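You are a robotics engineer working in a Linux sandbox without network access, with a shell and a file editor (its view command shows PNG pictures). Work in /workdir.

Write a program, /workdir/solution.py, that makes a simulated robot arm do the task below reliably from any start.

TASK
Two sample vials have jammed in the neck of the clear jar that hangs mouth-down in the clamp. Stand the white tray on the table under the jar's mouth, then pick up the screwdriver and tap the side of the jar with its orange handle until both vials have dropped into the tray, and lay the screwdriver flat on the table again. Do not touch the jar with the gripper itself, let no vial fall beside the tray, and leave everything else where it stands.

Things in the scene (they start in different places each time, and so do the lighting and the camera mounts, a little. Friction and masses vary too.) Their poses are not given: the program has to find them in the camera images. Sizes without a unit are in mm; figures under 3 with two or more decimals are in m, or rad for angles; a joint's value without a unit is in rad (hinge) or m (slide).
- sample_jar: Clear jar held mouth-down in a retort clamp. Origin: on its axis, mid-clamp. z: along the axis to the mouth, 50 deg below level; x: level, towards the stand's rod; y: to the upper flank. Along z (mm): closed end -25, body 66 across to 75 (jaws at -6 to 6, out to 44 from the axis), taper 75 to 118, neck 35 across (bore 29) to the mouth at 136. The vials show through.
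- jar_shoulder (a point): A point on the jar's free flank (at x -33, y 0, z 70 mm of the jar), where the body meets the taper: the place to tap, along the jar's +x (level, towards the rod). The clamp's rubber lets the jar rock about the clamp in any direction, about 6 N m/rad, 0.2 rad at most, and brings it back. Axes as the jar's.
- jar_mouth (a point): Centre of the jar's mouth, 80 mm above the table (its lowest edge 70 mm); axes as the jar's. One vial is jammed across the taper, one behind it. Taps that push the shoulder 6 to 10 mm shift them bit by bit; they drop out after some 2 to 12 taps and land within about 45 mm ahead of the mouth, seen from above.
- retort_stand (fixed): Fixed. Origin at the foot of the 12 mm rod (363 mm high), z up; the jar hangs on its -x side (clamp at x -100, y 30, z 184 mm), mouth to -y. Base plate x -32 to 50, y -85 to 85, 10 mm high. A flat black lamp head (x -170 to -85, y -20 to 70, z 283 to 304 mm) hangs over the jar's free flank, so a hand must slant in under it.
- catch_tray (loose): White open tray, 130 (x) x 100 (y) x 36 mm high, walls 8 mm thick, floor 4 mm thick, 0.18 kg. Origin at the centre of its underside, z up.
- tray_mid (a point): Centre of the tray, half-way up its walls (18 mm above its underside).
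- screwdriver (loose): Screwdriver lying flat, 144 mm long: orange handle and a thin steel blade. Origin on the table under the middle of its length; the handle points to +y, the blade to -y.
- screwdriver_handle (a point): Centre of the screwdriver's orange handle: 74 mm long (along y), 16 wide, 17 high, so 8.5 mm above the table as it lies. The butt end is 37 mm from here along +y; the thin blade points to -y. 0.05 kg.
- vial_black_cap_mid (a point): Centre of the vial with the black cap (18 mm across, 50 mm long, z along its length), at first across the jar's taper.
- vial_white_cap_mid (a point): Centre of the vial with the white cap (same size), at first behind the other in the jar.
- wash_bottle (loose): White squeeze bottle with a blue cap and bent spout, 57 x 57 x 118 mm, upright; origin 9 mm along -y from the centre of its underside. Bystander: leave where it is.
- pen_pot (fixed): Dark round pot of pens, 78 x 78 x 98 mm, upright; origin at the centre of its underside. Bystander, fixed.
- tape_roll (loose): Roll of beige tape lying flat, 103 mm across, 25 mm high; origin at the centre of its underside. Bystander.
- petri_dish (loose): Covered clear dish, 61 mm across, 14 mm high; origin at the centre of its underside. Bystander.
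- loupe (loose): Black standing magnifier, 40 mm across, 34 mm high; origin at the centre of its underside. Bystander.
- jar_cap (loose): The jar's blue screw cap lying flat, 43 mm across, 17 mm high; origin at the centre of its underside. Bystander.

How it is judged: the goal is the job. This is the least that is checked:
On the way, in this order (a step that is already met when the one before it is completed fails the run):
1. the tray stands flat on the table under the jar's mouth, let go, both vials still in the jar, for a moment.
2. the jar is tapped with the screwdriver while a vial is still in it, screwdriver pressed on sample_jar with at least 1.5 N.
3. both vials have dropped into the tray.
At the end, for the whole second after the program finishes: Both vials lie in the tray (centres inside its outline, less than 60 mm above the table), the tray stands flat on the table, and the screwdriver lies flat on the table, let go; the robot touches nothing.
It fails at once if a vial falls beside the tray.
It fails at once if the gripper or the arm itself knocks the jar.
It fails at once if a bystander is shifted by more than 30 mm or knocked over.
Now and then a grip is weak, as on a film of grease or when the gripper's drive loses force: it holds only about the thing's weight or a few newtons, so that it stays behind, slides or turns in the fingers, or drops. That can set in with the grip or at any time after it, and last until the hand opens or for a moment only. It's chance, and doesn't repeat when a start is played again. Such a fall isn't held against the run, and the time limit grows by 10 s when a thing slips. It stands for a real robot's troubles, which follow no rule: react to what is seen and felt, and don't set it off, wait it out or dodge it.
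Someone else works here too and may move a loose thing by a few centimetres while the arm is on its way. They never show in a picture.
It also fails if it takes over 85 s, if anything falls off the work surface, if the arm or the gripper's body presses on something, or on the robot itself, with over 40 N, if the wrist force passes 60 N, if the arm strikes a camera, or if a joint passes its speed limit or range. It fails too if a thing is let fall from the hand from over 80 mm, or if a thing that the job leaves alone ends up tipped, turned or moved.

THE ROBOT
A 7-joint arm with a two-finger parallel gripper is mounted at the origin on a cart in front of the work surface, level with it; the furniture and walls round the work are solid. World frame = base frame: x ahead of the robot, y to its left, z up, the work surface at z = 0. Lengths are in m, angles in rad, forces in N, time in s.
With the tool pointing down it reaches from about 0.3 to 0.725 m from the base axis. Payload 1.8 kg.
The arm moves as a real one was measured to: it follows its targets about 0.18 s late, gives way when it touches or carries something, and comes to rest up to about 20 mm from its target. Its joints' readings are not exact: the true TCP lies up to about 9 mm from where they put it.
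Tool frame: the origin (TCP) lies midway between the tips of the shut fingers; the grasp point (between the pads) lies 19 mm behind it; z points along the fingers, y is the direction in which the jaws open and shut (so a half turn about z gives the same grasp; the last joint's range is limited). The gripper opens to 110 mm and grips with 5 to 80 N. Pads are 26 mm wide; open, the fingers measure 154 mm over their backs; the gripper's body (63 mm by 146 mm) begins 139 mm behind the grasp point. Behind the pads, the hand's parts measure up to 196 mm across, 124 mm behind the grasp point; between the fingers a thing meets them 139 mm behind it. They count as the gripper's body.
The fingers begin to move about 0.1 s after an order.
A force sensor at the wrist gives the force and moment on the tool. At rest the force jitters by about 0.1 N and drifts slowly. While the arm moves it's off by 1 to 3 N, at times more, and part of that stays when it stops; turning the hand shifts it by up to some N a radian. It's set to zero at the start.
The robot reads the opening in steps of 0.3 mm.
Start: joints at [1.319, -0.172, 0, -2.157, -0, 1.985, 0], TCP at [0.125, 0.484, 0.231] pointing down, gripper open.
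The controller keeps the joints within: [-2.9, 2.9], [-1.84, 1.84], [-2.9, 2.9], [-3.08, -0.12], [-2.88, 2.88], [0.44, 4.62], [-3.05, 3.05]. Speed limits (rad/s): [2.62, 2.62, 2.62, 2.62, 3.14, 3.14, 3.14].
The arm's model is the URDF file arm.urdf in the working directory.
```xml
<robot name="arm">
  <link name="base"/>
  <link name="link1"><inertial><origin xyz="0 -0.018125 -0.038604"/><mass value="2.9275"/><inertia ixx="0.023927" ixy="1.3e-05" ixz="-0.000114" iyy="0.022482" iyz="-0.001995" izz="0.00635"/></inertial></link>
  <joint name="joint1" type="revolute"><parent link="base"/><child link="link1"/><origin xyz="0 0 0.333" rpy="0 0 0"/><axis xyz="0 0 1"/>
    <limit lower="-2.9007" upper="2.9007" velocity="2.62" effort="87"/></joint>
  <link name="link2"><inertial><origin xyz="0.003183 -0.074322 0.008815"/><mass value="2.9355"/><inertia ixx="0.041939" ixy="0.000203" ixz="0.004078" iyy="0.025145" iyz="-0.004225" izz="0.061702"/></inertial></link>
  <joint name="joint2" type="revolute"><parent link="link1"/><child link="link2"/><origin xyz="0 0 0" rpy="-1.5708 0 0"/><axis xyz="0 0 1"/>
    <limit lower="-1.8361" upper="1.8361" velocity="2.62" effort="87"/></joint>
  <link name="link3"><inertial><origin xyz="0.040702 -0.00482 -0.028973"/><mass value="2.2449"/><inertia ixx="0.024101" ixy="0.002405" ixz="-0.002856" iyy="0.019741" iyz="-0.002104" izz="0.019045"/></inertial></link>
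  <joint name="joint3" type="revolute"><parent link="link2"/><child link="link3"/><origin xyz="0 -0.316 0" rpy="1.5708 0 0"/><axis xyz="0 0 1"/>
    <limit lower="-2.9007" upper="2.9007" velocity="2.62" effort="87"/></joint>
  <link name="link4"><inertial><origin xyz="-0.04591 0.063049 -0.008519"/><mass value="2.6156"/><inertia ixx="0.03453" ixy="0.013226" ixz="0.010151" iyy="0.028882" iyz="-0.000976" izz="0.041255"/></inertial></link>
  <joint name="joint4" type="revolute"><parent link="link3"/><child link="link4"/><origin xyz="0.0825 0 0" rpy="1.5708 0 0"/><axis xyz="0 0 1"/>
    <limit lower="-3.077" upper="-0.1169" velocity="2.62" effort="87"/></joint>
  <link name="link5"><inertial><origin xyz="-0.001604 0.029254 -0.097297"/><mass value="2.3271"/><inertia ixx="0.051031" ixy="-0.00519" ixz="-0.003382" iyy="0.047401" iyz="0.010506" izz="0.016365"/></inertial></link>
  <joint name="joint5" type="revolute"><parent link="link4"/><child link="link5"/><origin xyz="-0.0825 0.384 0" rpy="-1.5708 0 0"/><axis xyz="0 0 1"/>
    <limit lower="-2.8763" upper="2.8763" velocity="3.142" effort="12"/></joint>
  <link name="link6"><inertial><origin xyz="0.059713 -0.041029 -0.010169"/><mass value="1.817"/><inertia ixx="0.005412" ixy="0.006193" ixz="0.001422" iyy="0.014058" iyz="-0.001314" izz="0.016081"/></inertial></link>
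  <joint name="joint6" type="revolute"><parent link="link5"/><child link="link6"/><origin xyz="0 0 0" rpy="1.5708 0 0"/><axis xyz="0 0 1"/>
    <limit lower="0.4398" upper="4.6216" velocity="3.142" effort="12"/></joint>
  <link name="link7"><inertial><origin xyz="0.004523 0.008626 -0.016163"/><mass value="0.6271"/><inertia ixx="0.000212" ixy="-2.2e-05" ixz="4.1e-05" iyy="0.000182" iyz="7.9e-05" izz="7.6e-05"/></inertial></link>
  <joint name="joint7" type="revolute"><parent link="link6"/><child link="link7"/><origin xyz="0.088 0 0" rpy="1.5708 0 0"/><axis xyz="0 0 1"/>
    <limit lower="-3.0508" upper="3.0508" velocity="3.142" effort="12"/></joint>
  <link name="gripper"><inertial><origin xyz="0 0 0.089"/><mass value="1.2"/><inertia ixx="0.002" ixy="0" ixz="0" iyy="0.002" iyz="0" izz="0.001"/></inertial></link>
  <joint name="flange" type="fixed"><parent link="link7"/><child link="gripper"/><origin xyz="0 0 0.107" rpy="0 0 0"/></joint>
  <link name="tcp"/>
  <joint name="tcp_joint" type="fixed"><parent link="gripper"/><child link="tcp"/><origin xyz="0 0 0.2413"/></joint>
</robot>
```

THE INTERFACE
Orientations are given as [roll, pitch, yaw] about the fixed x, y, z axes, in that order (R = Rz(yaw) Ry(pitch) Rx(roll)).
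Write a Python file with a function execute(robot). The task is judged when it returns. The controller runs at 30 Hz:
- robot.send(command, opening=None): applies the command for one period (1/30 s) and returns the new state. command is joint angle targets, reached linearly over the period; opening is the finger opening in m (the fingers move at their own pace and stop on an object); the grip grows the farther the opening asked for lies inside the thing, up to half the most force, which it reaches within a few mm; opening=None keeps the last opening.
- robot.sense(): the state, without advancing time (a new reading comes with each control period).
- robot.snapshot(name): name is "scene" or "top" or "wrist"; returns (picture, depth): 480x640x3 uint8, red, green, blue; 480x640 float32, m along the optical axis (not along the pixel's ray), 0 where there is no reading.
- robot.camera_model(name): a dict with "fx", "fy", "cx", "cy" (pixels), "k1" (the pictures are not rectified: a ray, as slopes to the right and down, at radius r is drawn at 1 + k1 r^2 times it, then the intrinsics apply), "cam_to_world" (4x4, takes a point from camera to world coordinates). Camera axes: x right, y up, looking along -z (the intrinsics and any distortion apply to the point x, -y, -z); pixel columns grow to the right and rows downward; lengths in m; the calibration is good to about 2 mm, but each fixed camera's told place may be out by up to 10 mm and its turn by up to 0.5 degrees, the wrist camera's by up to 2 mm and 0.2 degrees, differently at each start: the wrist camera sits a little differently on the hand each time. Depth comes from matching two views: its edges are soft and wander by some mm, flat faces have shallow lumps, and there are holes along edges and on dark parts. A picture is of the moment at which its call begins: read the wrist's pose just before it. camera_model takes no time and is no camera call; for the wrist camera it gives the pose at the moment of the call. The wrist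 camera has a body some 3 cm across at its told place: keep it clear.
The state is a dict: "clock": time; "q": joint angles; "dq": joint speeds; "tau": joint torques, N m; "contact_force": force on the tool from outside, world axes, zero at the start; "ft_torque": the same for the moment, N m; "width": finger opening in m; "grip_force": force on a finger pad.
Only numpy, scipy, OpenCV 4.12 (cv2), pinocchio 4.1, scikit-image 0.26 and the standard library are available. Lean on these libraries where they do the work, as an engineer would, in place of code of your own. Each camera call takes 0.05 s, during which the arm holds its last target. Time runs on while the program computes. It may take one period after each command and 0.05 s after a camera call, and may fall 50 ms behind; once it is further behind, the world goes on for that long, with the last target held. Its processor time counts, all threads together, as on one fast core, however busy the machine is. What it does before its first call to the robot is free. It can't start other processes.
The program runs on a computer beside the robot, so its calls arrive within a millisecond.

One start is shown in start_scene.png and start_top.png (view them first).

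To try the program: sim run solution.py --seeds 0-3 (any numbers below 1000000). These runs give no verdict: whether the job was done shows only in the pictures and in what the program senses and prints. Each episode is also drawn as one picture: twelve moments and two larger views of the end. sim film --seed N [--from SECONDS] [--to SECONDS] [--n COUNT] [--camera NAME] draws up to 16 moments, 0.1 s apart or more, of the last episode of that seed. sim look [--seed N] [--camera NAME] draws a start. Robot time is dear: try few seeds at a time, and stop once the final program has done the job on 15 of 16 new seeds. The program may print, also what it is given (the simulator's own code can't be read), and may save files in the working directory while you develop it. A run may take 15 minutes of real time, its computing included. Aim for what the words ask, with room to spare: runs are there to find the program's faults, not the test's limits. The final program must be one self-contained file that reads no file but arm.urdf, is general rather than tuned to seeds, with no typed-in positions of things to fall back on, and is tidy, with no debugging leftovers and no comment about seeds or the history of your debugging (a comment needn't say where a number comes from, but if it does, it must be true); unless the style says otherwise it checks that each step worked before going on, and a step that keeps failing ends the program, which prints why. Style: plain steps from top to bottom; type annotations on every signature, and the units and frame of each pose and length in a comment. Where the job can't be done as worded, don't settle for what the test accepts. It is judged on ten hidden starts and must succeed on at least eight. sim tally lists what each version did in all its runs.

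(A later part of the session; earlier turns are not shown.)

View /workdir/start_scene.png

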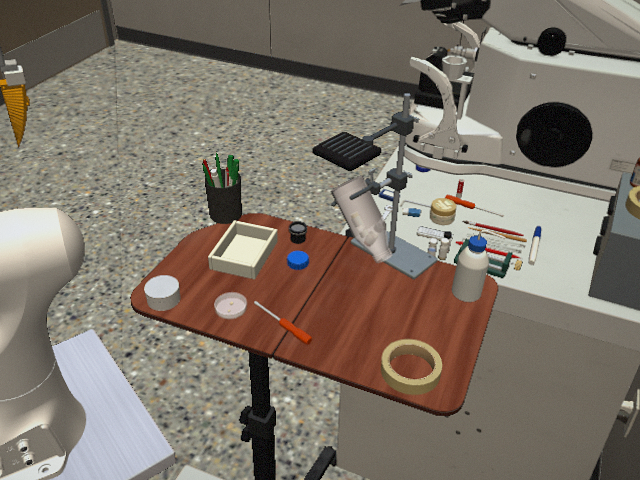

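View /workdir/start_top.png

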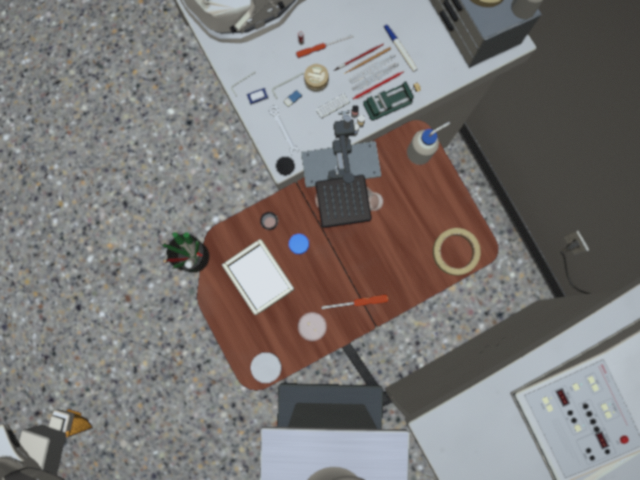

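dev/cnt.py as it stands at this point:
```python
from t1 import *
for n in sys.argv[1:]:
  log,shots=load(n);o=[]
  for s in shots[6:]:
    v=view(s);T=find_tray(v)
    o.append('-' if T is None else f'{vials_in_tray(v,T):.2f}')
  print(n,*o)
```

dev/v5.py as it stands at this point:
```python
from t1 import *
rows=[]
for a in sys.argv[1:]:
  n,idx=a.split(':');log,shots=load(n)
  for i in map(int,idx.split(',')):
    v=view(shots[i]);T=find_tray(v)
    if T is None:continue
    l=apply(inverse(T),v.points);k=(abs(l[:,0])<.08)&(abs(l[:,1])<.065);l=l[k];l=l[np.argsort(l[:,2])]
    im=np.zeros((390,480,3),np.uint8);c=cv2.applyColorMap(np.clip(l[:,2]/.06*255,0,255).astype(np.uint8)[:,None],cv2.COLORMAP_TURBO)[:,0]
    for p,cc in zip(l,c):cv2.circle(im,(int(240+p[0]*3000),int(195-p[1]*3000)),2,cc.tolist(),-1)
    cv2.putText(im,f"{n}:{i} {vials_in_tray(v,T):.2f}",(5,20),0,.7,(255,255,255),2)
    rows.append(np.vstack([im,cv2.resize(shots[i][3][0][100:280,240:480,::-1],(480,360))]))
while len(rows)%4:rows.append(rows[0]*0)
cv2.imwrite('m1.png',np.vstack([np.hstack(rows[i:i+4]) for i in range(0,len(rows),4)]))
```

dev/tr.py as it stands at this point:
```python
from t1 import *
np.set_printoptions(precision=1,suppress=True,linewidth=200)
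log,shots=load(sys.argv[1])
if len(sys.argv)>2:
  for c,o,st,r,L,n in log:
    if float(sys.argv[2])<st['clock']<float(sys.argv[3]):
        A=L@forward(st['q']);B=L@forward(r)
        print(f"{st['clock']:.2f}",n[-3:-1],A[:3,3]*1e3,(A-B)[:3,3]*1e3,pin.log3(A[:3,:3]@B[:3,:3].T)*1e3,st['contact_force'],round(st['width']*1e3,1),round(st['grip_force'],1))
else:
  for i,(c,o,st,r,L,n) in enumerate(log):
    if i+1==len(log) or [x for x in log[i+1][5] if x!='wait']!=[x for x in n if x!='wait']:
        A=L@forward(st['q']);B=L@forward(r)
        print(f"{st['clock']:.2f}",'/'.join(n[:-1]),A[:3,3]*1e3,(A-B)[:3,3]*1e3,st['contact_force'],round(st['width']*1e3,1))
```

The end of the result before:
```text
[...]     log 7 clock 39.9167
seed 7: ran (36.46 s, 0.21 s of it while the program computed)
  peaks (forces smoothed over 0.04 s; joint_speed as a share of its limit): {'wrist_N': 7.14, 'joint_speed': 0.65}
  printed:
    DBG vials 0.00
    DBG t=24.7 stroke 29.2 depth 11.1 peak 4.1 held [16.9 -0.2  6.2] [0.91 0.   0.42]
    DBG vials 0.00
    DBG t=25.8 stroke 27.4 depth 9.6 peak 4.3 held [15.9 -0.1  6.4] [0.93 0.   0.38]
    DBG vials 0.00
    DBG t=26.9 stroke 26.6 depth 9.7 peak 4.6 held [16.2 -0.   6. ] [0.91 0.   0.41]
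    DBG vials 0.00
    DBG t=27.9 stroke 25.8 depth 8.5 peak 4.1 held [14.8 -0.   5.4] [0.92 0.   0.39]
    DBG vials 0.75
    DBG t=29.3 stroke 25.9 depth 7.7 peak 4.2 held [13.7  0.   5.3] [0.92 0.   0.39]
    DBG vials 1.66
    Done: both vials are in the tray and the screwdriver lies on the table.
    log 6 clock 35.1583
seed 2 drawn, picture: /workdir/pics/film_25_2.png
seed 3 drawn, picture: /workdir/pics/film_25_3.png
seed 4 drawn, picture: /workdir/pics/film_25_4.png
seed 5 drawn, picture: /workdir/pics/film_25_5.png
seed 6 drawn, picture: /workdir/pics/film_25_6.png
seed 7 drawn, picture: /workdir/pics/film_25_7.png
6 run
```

```bash
cd /workdir; python dev/cnt.py 2 3 4 5 6 7; python dev/v5.py 5:17,18,25,31 2:15,16,17 7:17; python dev/tr.py 4 | sed -n 16,40p; python dev/tr.py 6 | head -40
```

View /workdir/m1.png

```text
2 0.00 0.00 0.00 0.00 0.00 0.00 0.00 0.00 0.00 1.11 1.55 1.61
3 0.00 0.00 0.00 0.00 0.00 0.00 0.00 0.00 0.00 0.00 0.00 0.00 0.91 1.75 1.71
4 0.00 0.00 0.00 0.00 0.00 0.00 0.00 0.00 0.00 0.00 0.00 0.00 0.00 0.82 1.63 1.64 1.84 1.68
5 0.00 0.00 0.00 0.00 0.00 0.00 0.00 0.00 0.00 0.00 0.97 1.05 1.16 1.18 1.22 1.05 1.17 1.09 1.17 1.21 1.15 1.15 1.15 1.07
6 0.00 0.00 0.00 0.00 0.00 0.00 0.00 0.00 0.75 1.66 1.59 1.77 1.64
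7 0.00 0.00 0.00 0.00 0.00 0.00 0.00 0.00 0.00 0.81 1.03 1.61 1.70 1.74 1.62
12.07 place_tray/carry_tray/settle/wait [ 610.6 -158.5   21.8] [ 0.5 -0.9 -1.6] [-0.7 -0.6 -2.2] 5.9
12.61 place_tray/carry_tray/lower/move/follow [ 609.8 -156.5   11.1] [-0.4  1.   0.8] [-4.1 -0.1  7.9] 5.9
12.64 place_tray/carry_tray/lower/move/follow/brake [ 610.1 -156.7   11.3] [-0.1  0.9  1. ] [-1.1 -0.7 -1.3] 5.9
12.97 place_tray/carry_tray/lower/move/follow [ 610.3 -156.6   11.3] [ 0.2  0.1 -2. ] [-0.9 -0.5 -1.8] 5.9
13.44 place_tray/carry_tray/let_go/set_fingers/wait [ 611.5 -156.6   13.9] [1.4 0.1 0.6] [-0.7 -0.5 -0.2] 39.9
13.88 place_tray/carry_tray/let_go/move/follow [ 612.  -157.2   77.2] [ 1.9 -0.6  2.2] [-0.6 -0.3  3.8] 39.9
17.07 place_tray/look_at_jar/travel/follow [465.2 -43.4 165. ] [-1.3 -1.  -0.4] [-0.8 -0.7 -0.2] 39.9
17.21 place_tray/look_at_jar/settle/wait [465.2 -43.4 165. ] [-1.3 -0.9 -0.4] [-1.  -0.5 -0.3] 39.9
19.24 pick_screwdriver/reach_for/travel/follow [445.5 -71.6  71. ] [ 0.8  0.9 -0.4] [-1.1  0.2  0.1] 50.1
19.38 pick_screwdriver/reach_for/settle/wait [445.7 -71.7  71.3] [1.  0.8 0. ] [-1.1  0.5 -0.2] 50.1
20.73 pick_screwdriver/reach_for/lower/move/follow [442.6 -71.7   5.3] [ 0.6  1.9 -1. ] [-1.2  0.7 -0.7] 50.1
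20.89 pick_screwdriver/reach_for/lower/settle [443.4 -72.7   6.6] [1.4 0.8 0.3] [-1.3  0.2 -0.1] 50.1
21.26 pick_screwdriver/set_fingers/wait [443.4 -73.1   6.9] [1.3 0.5 0.6] [-1.8  0.6  1.2] 14.4
22.23 pick_screwdriver/move/follow [442.4 -73.4  57.2] [0.3 0.1 0.9] [-1.2  0.5  0.3] 0.6
22.39 pick_screwdriver/settle [441.1 -72.8  55.1] [-1.   0.7 -1.2] [-1.1  0.1 -0.2] 0.6
23.01 pick_screwdriver/let_go/set_fingers/wait [441.5 -73.1  55.1] [-1.   0.5 -1.3] [-1.4  0.2 -0.1] 50.1
23.44 pick_screwdriver/let_go/move/follow [442.6 -74.3  74.5] [ 0.1 -0.7 -0.5] [-1.3 -0.   1.5] 50.1
23.82 pick_screwdriver/reach_for/travel/follow [440.5 -73.8  71.7] [-1.1 -0.1  0.4] [-1.3 -0.1 -0.1] 50.1
23.96 pick_screwdriver/reach_for/settle/wait [440.4 -73.4  70.7] [-1.2  0.3 -0.6] [-0.9  0.5  0.3] 50.1
24.94 pick_screwdriver/reach_for/lower/move/follow [441.8 -72.8   5. ] [ 0.3  0.9 -1.3] [-0.6  0.6 -0.7] 50.1
25.11 pick_screwdriver/reach_for/lower/settle [442.8 -73.6   6.4] [1.2 0.1 0.1] [-1.1  0.5 -0.2] 50.1
25.48 pick_screwdriver/set_fingers/wait [442.1 -73.8   6.4] [ 0.6 -0.1  0. ] [-1.4 -0.   0.6] 13.0
26.18 pick_screwdriver/move/follow [442.4 -74.   57.9] [ 0.8 -0.3  1.5] [-1.7  0.   0.5] 13.0
26.44 pick_screwdriver/settle [440.3 -73.3  55.5] [-1.2  0.4 -0.9] [-1.3  0.3 -0.7] 13.0
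26.86 tap_out_vials/move/follow [441.8 -73.3  73.2] [-0.2  0.5 -3.2] [-1.4 -0.   0.8] 13.0
2.52 look_at_jar/travel/follow [478.8 -29.8 160.5] [-1.1  3.2 -2. ] [-0.8 -1.2  0.2] 110.4
2.66 look_at_jar/settle/wait [479.3 -29.8 161.7] [-0.6  3.2 -0.7] [-0.7 -0.8  0.6] 110.4
5.24 place_tray/carry_tray/reach_for/travel/follow [383.3 157.6  75.6] [ 0.7 -1.  -0.3] [-1.6 -0.9 -0. ] 39.9
5.38 place_tray/carry_tray/reach_for/settle/wait [383.3 157.7  75.6] [ 0.7 -1.  -0.3] [-1.8 -1.3  0.1] 39.9
6.39 place_tray/carry_tray/reach_for/lower/move/follow [388.3 160.2  10.5] [-0.7 -0.  -0.8] [-1.7 -0.8 -0.5] 39.9
6.53 place_tray/carry_tray/reach_for/lower/settle/wait [388.9 160.3  11.2] [-0.1  0.1 -0.1] [-1.2 -0.9  0.3] 39.9
6.89 place_tray/carry_tray/set_fingers/wait [388.9 160.2  11.3] [-0.1  0.  -0. ] [-1.7 -1.1 -0.2] 5.9
7.56 place_tray/carry_tray/move/follow [389.4 160.2  64. ] [0.4 0.  0.8] [-1.3 -1.3 -0. ] 5.9
7.76 place_tray/carry_tray/in_hand/settle [387.7 159.4  63.2] [-1.3 -0.8 -0. ] [-1.7 -1.  -1.3] 5.9
10.18 place_tray/carry_tray/travel/follow [ 530.7 -151.    62.6] [-0.4  0.8 -0.7] [-0.1 -1.3 -1.8] 5.9
10.51 place_tray/carry_tray/move/follow [ 530.7 -150.7   36.2] [-0.4  1.1  2.8] [-0.5 -1.4 -3.8] 5.9
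10.64 place_tray/carry_tray/in_hand/settle/wait [ 530.9 -151.3   30. ] [-0.2  0.5 -3.4] [-0.  -0.9 -1. ] 5.9
11.76 place_tray/carry_tray/move/follow [ 634.7 -131.1   21.8] [ 0.3 -0.9 -1.8] [ 0.6 -1.2 -1.5] 5.9
11.89 place_tray/carry_tray/settle/wait [ 634.9 -131.1   22.2] [ 0.5 -0.9 -1.4] [-0.5 -0.9 -1.7] 5.9
12.43 place_tray/carry_tray/lower/move/follow [ 634.1 -129.5   11.9] [-0.4  0.7  1.3] [-0.7 -1.  -1.2] 5.9
12.56 place_tray/carry_tray/lower/settle/wait [ 634.5 -129.7   12. ] [0.1 0.5 1.4] [-0.3 -1.  -1.4] 5.9
13.03 place_tray/carry_tray/let_go/set_fingers/wait [ 634.5 -129.7   11.9] [0.  0.5 1.3] [-0.5 -0.9 -0. ] 39.9
13.49 place_tray/carry_tray/let_go/move/follow [ 636.3 -130.5   75. ] [ 1.8 -0.3 -0. ] [ 0.3 -1.3  3.6] 39.9
16.79 place_tray/look_at_jar/travel/follow [482.7 -24.5 164.2] [-1.3 -0.9 -0.5] [-0.7 -1.1  0.2] 39.9
16.93 place_tray/look_at_jar/settle/wait [482.7 -24.5 164.2] [-1.3 -0.9 -0.6] [-0.9 -1.   0.1] 39.9
18.29 pick_screwdriver/reach_for/travel/follow [449.2 -63.4  71.2] [ 1.3  1.  -0.1] [-0.9 -1.3 -0.4] 50.1
18.43 pick_screwdriver/reach_for/settle/wait [449.2 -63.5  71.4] [1.3 0.8 0. ] [-1.2 -1.4  0.2] 50.1
19.77 pick_screwdriver/reach_for/lower/move/follow [452.6 -61.8   7. ] [ 0.5 -1.2  0.7] [-1.4 -1.1 -0.3] 50.1
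19.91 pick_screwdriver/reach_for/lower/settle/wait [452.6 -61.7   7. ] [ 0.5 -1.2  0.7] [-1.4 -1.1  0. ] 50.1
20.27 pick_screwdriver/set_fingers/wait [452.6 -61.6   6.9] [ 0.5 -1.1  0.6] [-1.1 -1.   0.2] 14.4
21.41 pick_screwdriver/move/follow [452.2 -59.5  54.9] [ 0.1  1.  -1.4] [-1.3 -1.4 -0.1] 14.4
21.54 pick_screwdriver/settle/wait [452.2 -59.5  54.9] [ 0.1  1.  -1.4] [-0.9 -1.1 -0.4] 14.4
22.09 tap_out_vials/move/follow [451.2 -60.   75.8] [-1.2  0.4 -1. ] [-1.5 -1.2  0.6] 14.4
23.43 tap_out_vials/travel/follow [496.5 -16.9 124.6] [-1.3 -0.1 -2.1] [-0.8 -1.2 -0.2] 14.4
23.56 tap_out_vials/settle/wait [496.6 -16.9 124.7] [-1.2 -0.1 -2. ] [-0.9 -1.3 -0.5] 14.4
23.99 tap_out_vials/move/follow [504.2 -16.4 128.4] [-1.7 -1.4  0.1] [ 0.3 -1.  -0. ] 14.4
24.12 tap_out_vials/settle/wait [506.1 -16.2 128.7] [ 0.2 -1.1  0.3] [-0.7 -1.3 -0.4] 14.4
24.73 tap_out_vials/tap [502.5 -16.4 122.4] [-3.3 -1.4 -6. ] [-1.5 -0.8 -1. ] 14.4
25.21 tap_out_vials/settle [505.7 -15.9 128.1] [-0.  -0.8 -0.3] [-0.5 -1.1 -0.5] 14.4
25.81 tap_out_vials/tap [503.  -16.3 122.9] [-2.7 -1.2 -5.6] [-1.6 -0.3 -1.1] 14.4
26.26 tap_out_vials/settle/wait [506.3 -15.8 129.1] [ 0.5 -0.7  0.7] [-0.6 -1.4 -0.7] 14.4
26.86 tap_out_vials/tap [503.2 -16.1 123.2] [-2.5 -1.  -5.2] [-1.5 -0.7 -0.9] 14.4
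27.31 tap_out_vials/settle/wait [506.3 -15.6 129.2] [ 0.5 -0.6  0.7] [-0.4 -1.3 -0.4] 14.4
27.91 tap_out_vials/tap [503.6 -15.9 123.4] [-2.2 -0.9 -5. ] [-1.4 -0.8 -0.8] 14.4
28.18 tap_out_vials/settle [506.9 -15.4 130.6] [ 1.1 -0.4  2.1] [-0.5 -1.   0.2] 14.4
Traceback (most recent call last):
  File "/workdir/dev/v5.py", line 6, in <module>
    v=view(shots[i]);T=find_tray(v)
           ~~~~~^^^
IndexError: list index out of range
```

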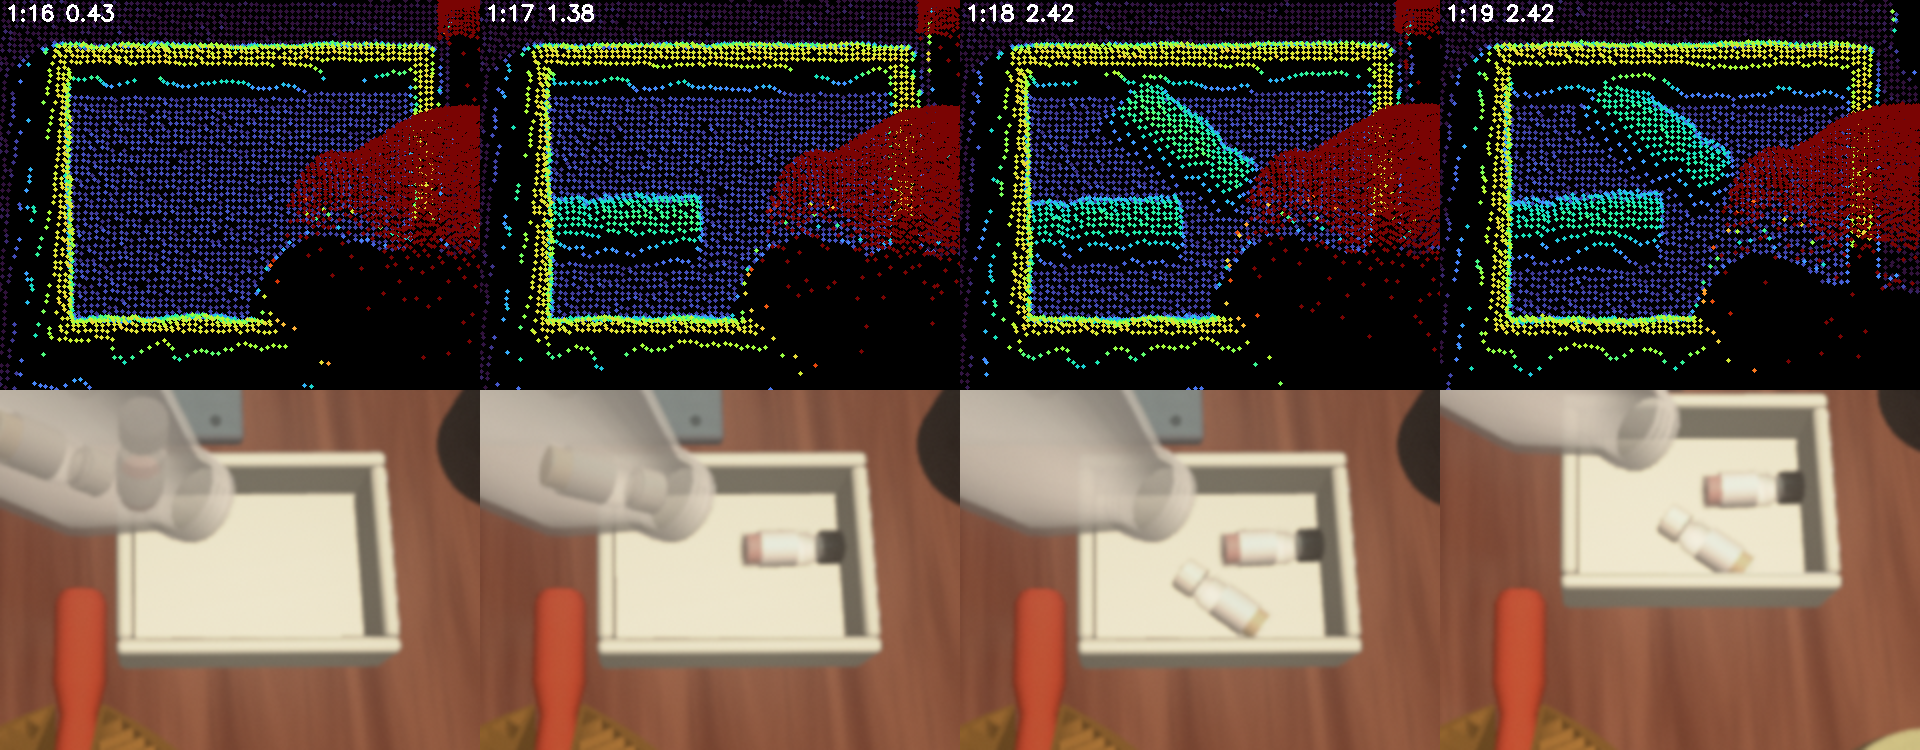

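```bash
cd /workdir; python dev/v5.py 5:16,17,20,29 2:15,16 7:16,17; python dev/tr.py 4 20.8 22.3; sim film --seed 2 --from 20.6 --to 23.8 --n 8 --camera wrist
```

View /workdir/m1.png

View /workdir/pics/part_4_2.png

```text
20.82 ['settle', 'wait'] [443.  -72.2   5.9] [ 1.   1.3 -0.4] [6.7 1.8 2.3] [-1.6  0.4  0.2] 50.1 0.0
20.86 ['settle', 'wait'] [443.2 -72.5   6.3] [ 1.2  1.  -0.1] [5.5 1.2 2.4] [-1.4  0.  -0.2] 50.1 0.0
20.89 ['lower', 'settle'] [443.4 -72.7   6.6] [1.4 0.8 0.3] [4.4 0.6 2.7] [-1.3  0.2 -0.1] 50.1 0.0
20.93 ['set_fingers', 'wait'] [443.6 -72.9   6.8] [1.5 0.6 0.5] [3.5 0.1 2.8] [-1.2  0.5  0.2] 50.1 0.0
20.96 ['set_fingers', 'wait'] [443.7 -73.1   7. ] [1.6 0.5 0.7] [ 2.8 -0.3  2.7] [-1.   0.1  0.1] 50.1 0.0
20.99 ['set_fingers', 'wait'] [443.7 -73.1   7.1] [1.7 0.4 0.8] [ 2.3 -0.6  2.6] [-1.4  0.3 -0.1] 50.1 0.0
21.02 ['set_fingers', 'wait'] [443.7 -73.1   7.1] [1.6 0.5 0.8] [ 2.2 -0.6  2.6] [-1.1  0.8  0. ] 45.3 0.0
21.06 ['set_fingers', 'wait'] [443.6 -73.    7.1] [1.5 0.5 0.7] [ 2.2 -0.6  2.6] [-1.1  0.6 -0. ] 35.7 0.0
21.09 ['set_fingers', 'wait'] [443.5 -73.    7. ] [1.4 0.5 0.7] [ 2.1 -0.5  2.5] [-1.3  0.6 -0.1] 24.1 0.0
21.12 ['set_fingers', 'wait'] [443.3 -73.1   6.9] [1.3 0.5 0.6] [ 2.  -0.4  2.3] [-1.5  0.5  1.9] 14.4 39.8
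21.16 ['set_fingers', 'wait'] [443.4 -73.1   6.9] [1.3 0.5 0.6] [ 1.9 -0.6  2.4] [-1.6  0.7  0.7] 14.4 40.0
21.19 ['set_fingers', 'wait'] [443.4 -73.1   6.9] [1.3 0.5 0.6] [ 1.8 -0.6  2.3] [-1.8  0.6  1.1] 14.4 40.0
21.23 ['set_fingers', 'wait'] [443.4 -73.1   6.9] [1.3 0.5 0.6] [ 1.8 -0.6  2.3] [-1.9  0.4  1.2] 14.4 40.0
21.26 ['set_fingers', 'wait'] [443.4 -73.1   6.9] [1.3 0.5 0.6] [ 1.7 -0.6  2.4] [-1.8  0.6  1.2] 14.4 40.0
21.29 ['move', 'follow'] [443.4 -73.    6.9] [1.3 0.5 0.6] [ 1.8 -0.7  2.4] [-1.7  0.6  1. ] 14.4 40.0
21.32 ['move', 'follow'] [443.4 -73.1   6.9] [1.3 0.4 0.5] [ 1.7 -0.6  2.2] [-1.1  0.5 -0. ] 14.1 22.2
21.36 ['move', 'follow'] [443.4 -73.1   6.9] [1.3 0.5 0.1] [ 1.8 -0.7  2.3] [-1.3  0.5  0.2] 15.8 6.6
21.39 ['move', 'follow'] [443.3 -73.1   6.9] [ 1.2  0.4 -0.5] [ 1.7 -0.6  2.2] [-1.2  0.6 -0.1] 16.4 3.0
21.43 ['move', 'follow'] [443.3 -73.2   7. ] [ 1.2  0.3 -1.2] [ 1.2 -0.7  2.1] [-1.1  0.7 -0.4] 16.7 2.4
21.46 ['move', 'follow'] [443.  -73.5   7.2] [ 0.9  0.1 -2.3] [ 0.5 -0.7  0.7] [-1.1  0.5 -0.6] 16.7 2.3
21.49 ['move', 'follow'] [442.6 -73.7   7.7] [ 0.5 -0.2 -3.4] [-0.  -0.3 -1.1] [-1.   0.3 -0.9] 16.7 2.2
21.52 ['move', 'follow'] [442.1 -73.8   8.3] [ 0.1 -0.3 -4.6] [ 0.4  0.5 -2.9] [-1.2  0.3 -0.9] 16.7 2.2
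21.56 ['move', 'follow'] [441.7 -73.7   9.3] [-0.4 -0.1 -5.9] [ 1.6  1.6 -4.1] [-1.3  0.1 -1.1] 16.7 2.2
21.59 ['move', 'follow'] [441.3 -73.3  10.6] [-0.8  0.3 -7.1] [ 3.4  2.8 -4.9] [-1.5 -0.2 -0.9] 16.4 2.2
21.62 ['move', 'follow'] [441.1 -72.8  12.3] [-1.   0.7 -8.2] [ 5.6  3.9 -5.1] [-1.5  0.6 -0.9] 16.4 2.2
21.66 ['move', 'follow'] [441.  -72.3  14.3] [-1.1  1.3 -9.1] [ 7.8  4.9 -4.7] [-1.4  0.3 -0.5] 16.1 2.2
21.69 ['move', 'follow'] [440.9 -71.9  16.8] [-1.1  1.6 -9.7] [ 9.6  5.6 -4. ] [-1.5  0.3 -0.4] 15.3 2.2
21.73 ['move', 'follow'] [441.  -71.8  19.6] [ -1.1   1.8 -10.1] [10.4  6.  -3. ] [-1.3  0.3 -0.6] 13.9 2.0
21.76 ['move', 'follow'] [441.1 -71.9  22.9] [ -1.    1.7 -10.1] [10.3  6.1 -1.9] [-1.   0.2 -0.5] 7.9 0.0
21.79 ['move', 'follow'] [441.2 -72.2  26.4] [-0.9  1.3 -9.7] [ 9.2  5.7 -0.7] [-1.4  0.1 -0.6] 4.0 0.0
21.82 ['move', 'follow'] [441.4 -72.7  30.3] [-0.6  0.8 -9. ] [7.1 5.  0.2] [-1.2 -0.8 -0.5] 2.0 0.0
21.86 ['move', 'follow'] [441.8 -73.1  34.2] [-0.2  0.5 -8. ] [5.1 3.3 1.3] [-0.9 -0.4  0.2] 0.8 0.0
21.89 ['move', 'follow'] [442.4 -73.4  38.1] [ 0.3  0.2 -6.9] [3.2 0.9 2.4] [-0.6 -0.4  0.9] 0.6 0.0
21.93 ['move', 'follow'] [442.8 -73.6  41.9] [ 0.7 -0.1 -5.6] [ 1.  -1.1  3. ] [-1.   0.3  0.6] 0.6 0.0
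21.96 ['move', 'follow'] [443.1 -73.8  45.3] [ 1.  -0.3 -4.3] [-1.2 -2.8  3.3] [-1.3 -0.2  0.5] 0.6 0.0
21.99 ['move', 'follow'] [443.2 -74.   48.5] [ 1.1 -0.4 -3.1] [-3.2 -3.9  3.4] [-0.8 -0.   0.5] 0.6 0.0
22.02 ['move', 'follow'] [443.2 -74.   51.2] [ 1.1 -0.5 -2. ] [-5.  -4.4  3.2] [-1.3 -0.2  1. ] 0.6 0.0
22.06 ['move', 'follow'] [443.1 -74.1  53.4] [ 1.  -0.5 -1. ] [-6.3 -4.4  2.8] [-0.8  0.1  0.5] 0.6 0.0
22.09 ['move', 'follow'] [443.  -74.   55.1] [ 0.9 -0.5 -0.1] [-7.1 -4.2  2.5] [-0.9  0.   0.8] 0.6 0.0
22.12 ['move', 'follow'] [442.8 -73.9  56.3] [ 0.8 -0.3  0.5] [-7.4 -3.8  2.4] [-1.2  0.6  1. ] 0.6 0.0
22.16 ['move', 'follow'] [442.6 -73.7  57. ] [ 0.6 -0.2  0.9] [-7.2 -3.3  2.1] [-1.6  0.3  0.7] 0.6 0.0
22.19 ['move', 'follow'] [442.5 -73.6  57.3] [ 0.4 -0.   1. ] [-6.5 -2.7  1.9] [-1.5  0.6  0.7] 0.6 0.0
22.23 ['move', 'follow'] [442.4 -73.4  57.2] [0.3 0.1 0.9] [-5.5 -2.3  1.6] [-1.2  0.5  0.3] 0.6 0.0
22.26 ['settle', 'wait'] [442.2 -73.5  56.9] [0.1 0.1 0.6] [-4.7 -1.7  1.2] [-1.3  0.1  0.2] 0.6 0.0
22.29 ['settle', 'wait'] [441.9 -73.4  56.4] [-0.2  0.2  0.1] [-3.6 -0.8  0.7] [-1.   0.5  0.3] 0.6 0.0
picture: /workdir/pics/part_4_2.png
```

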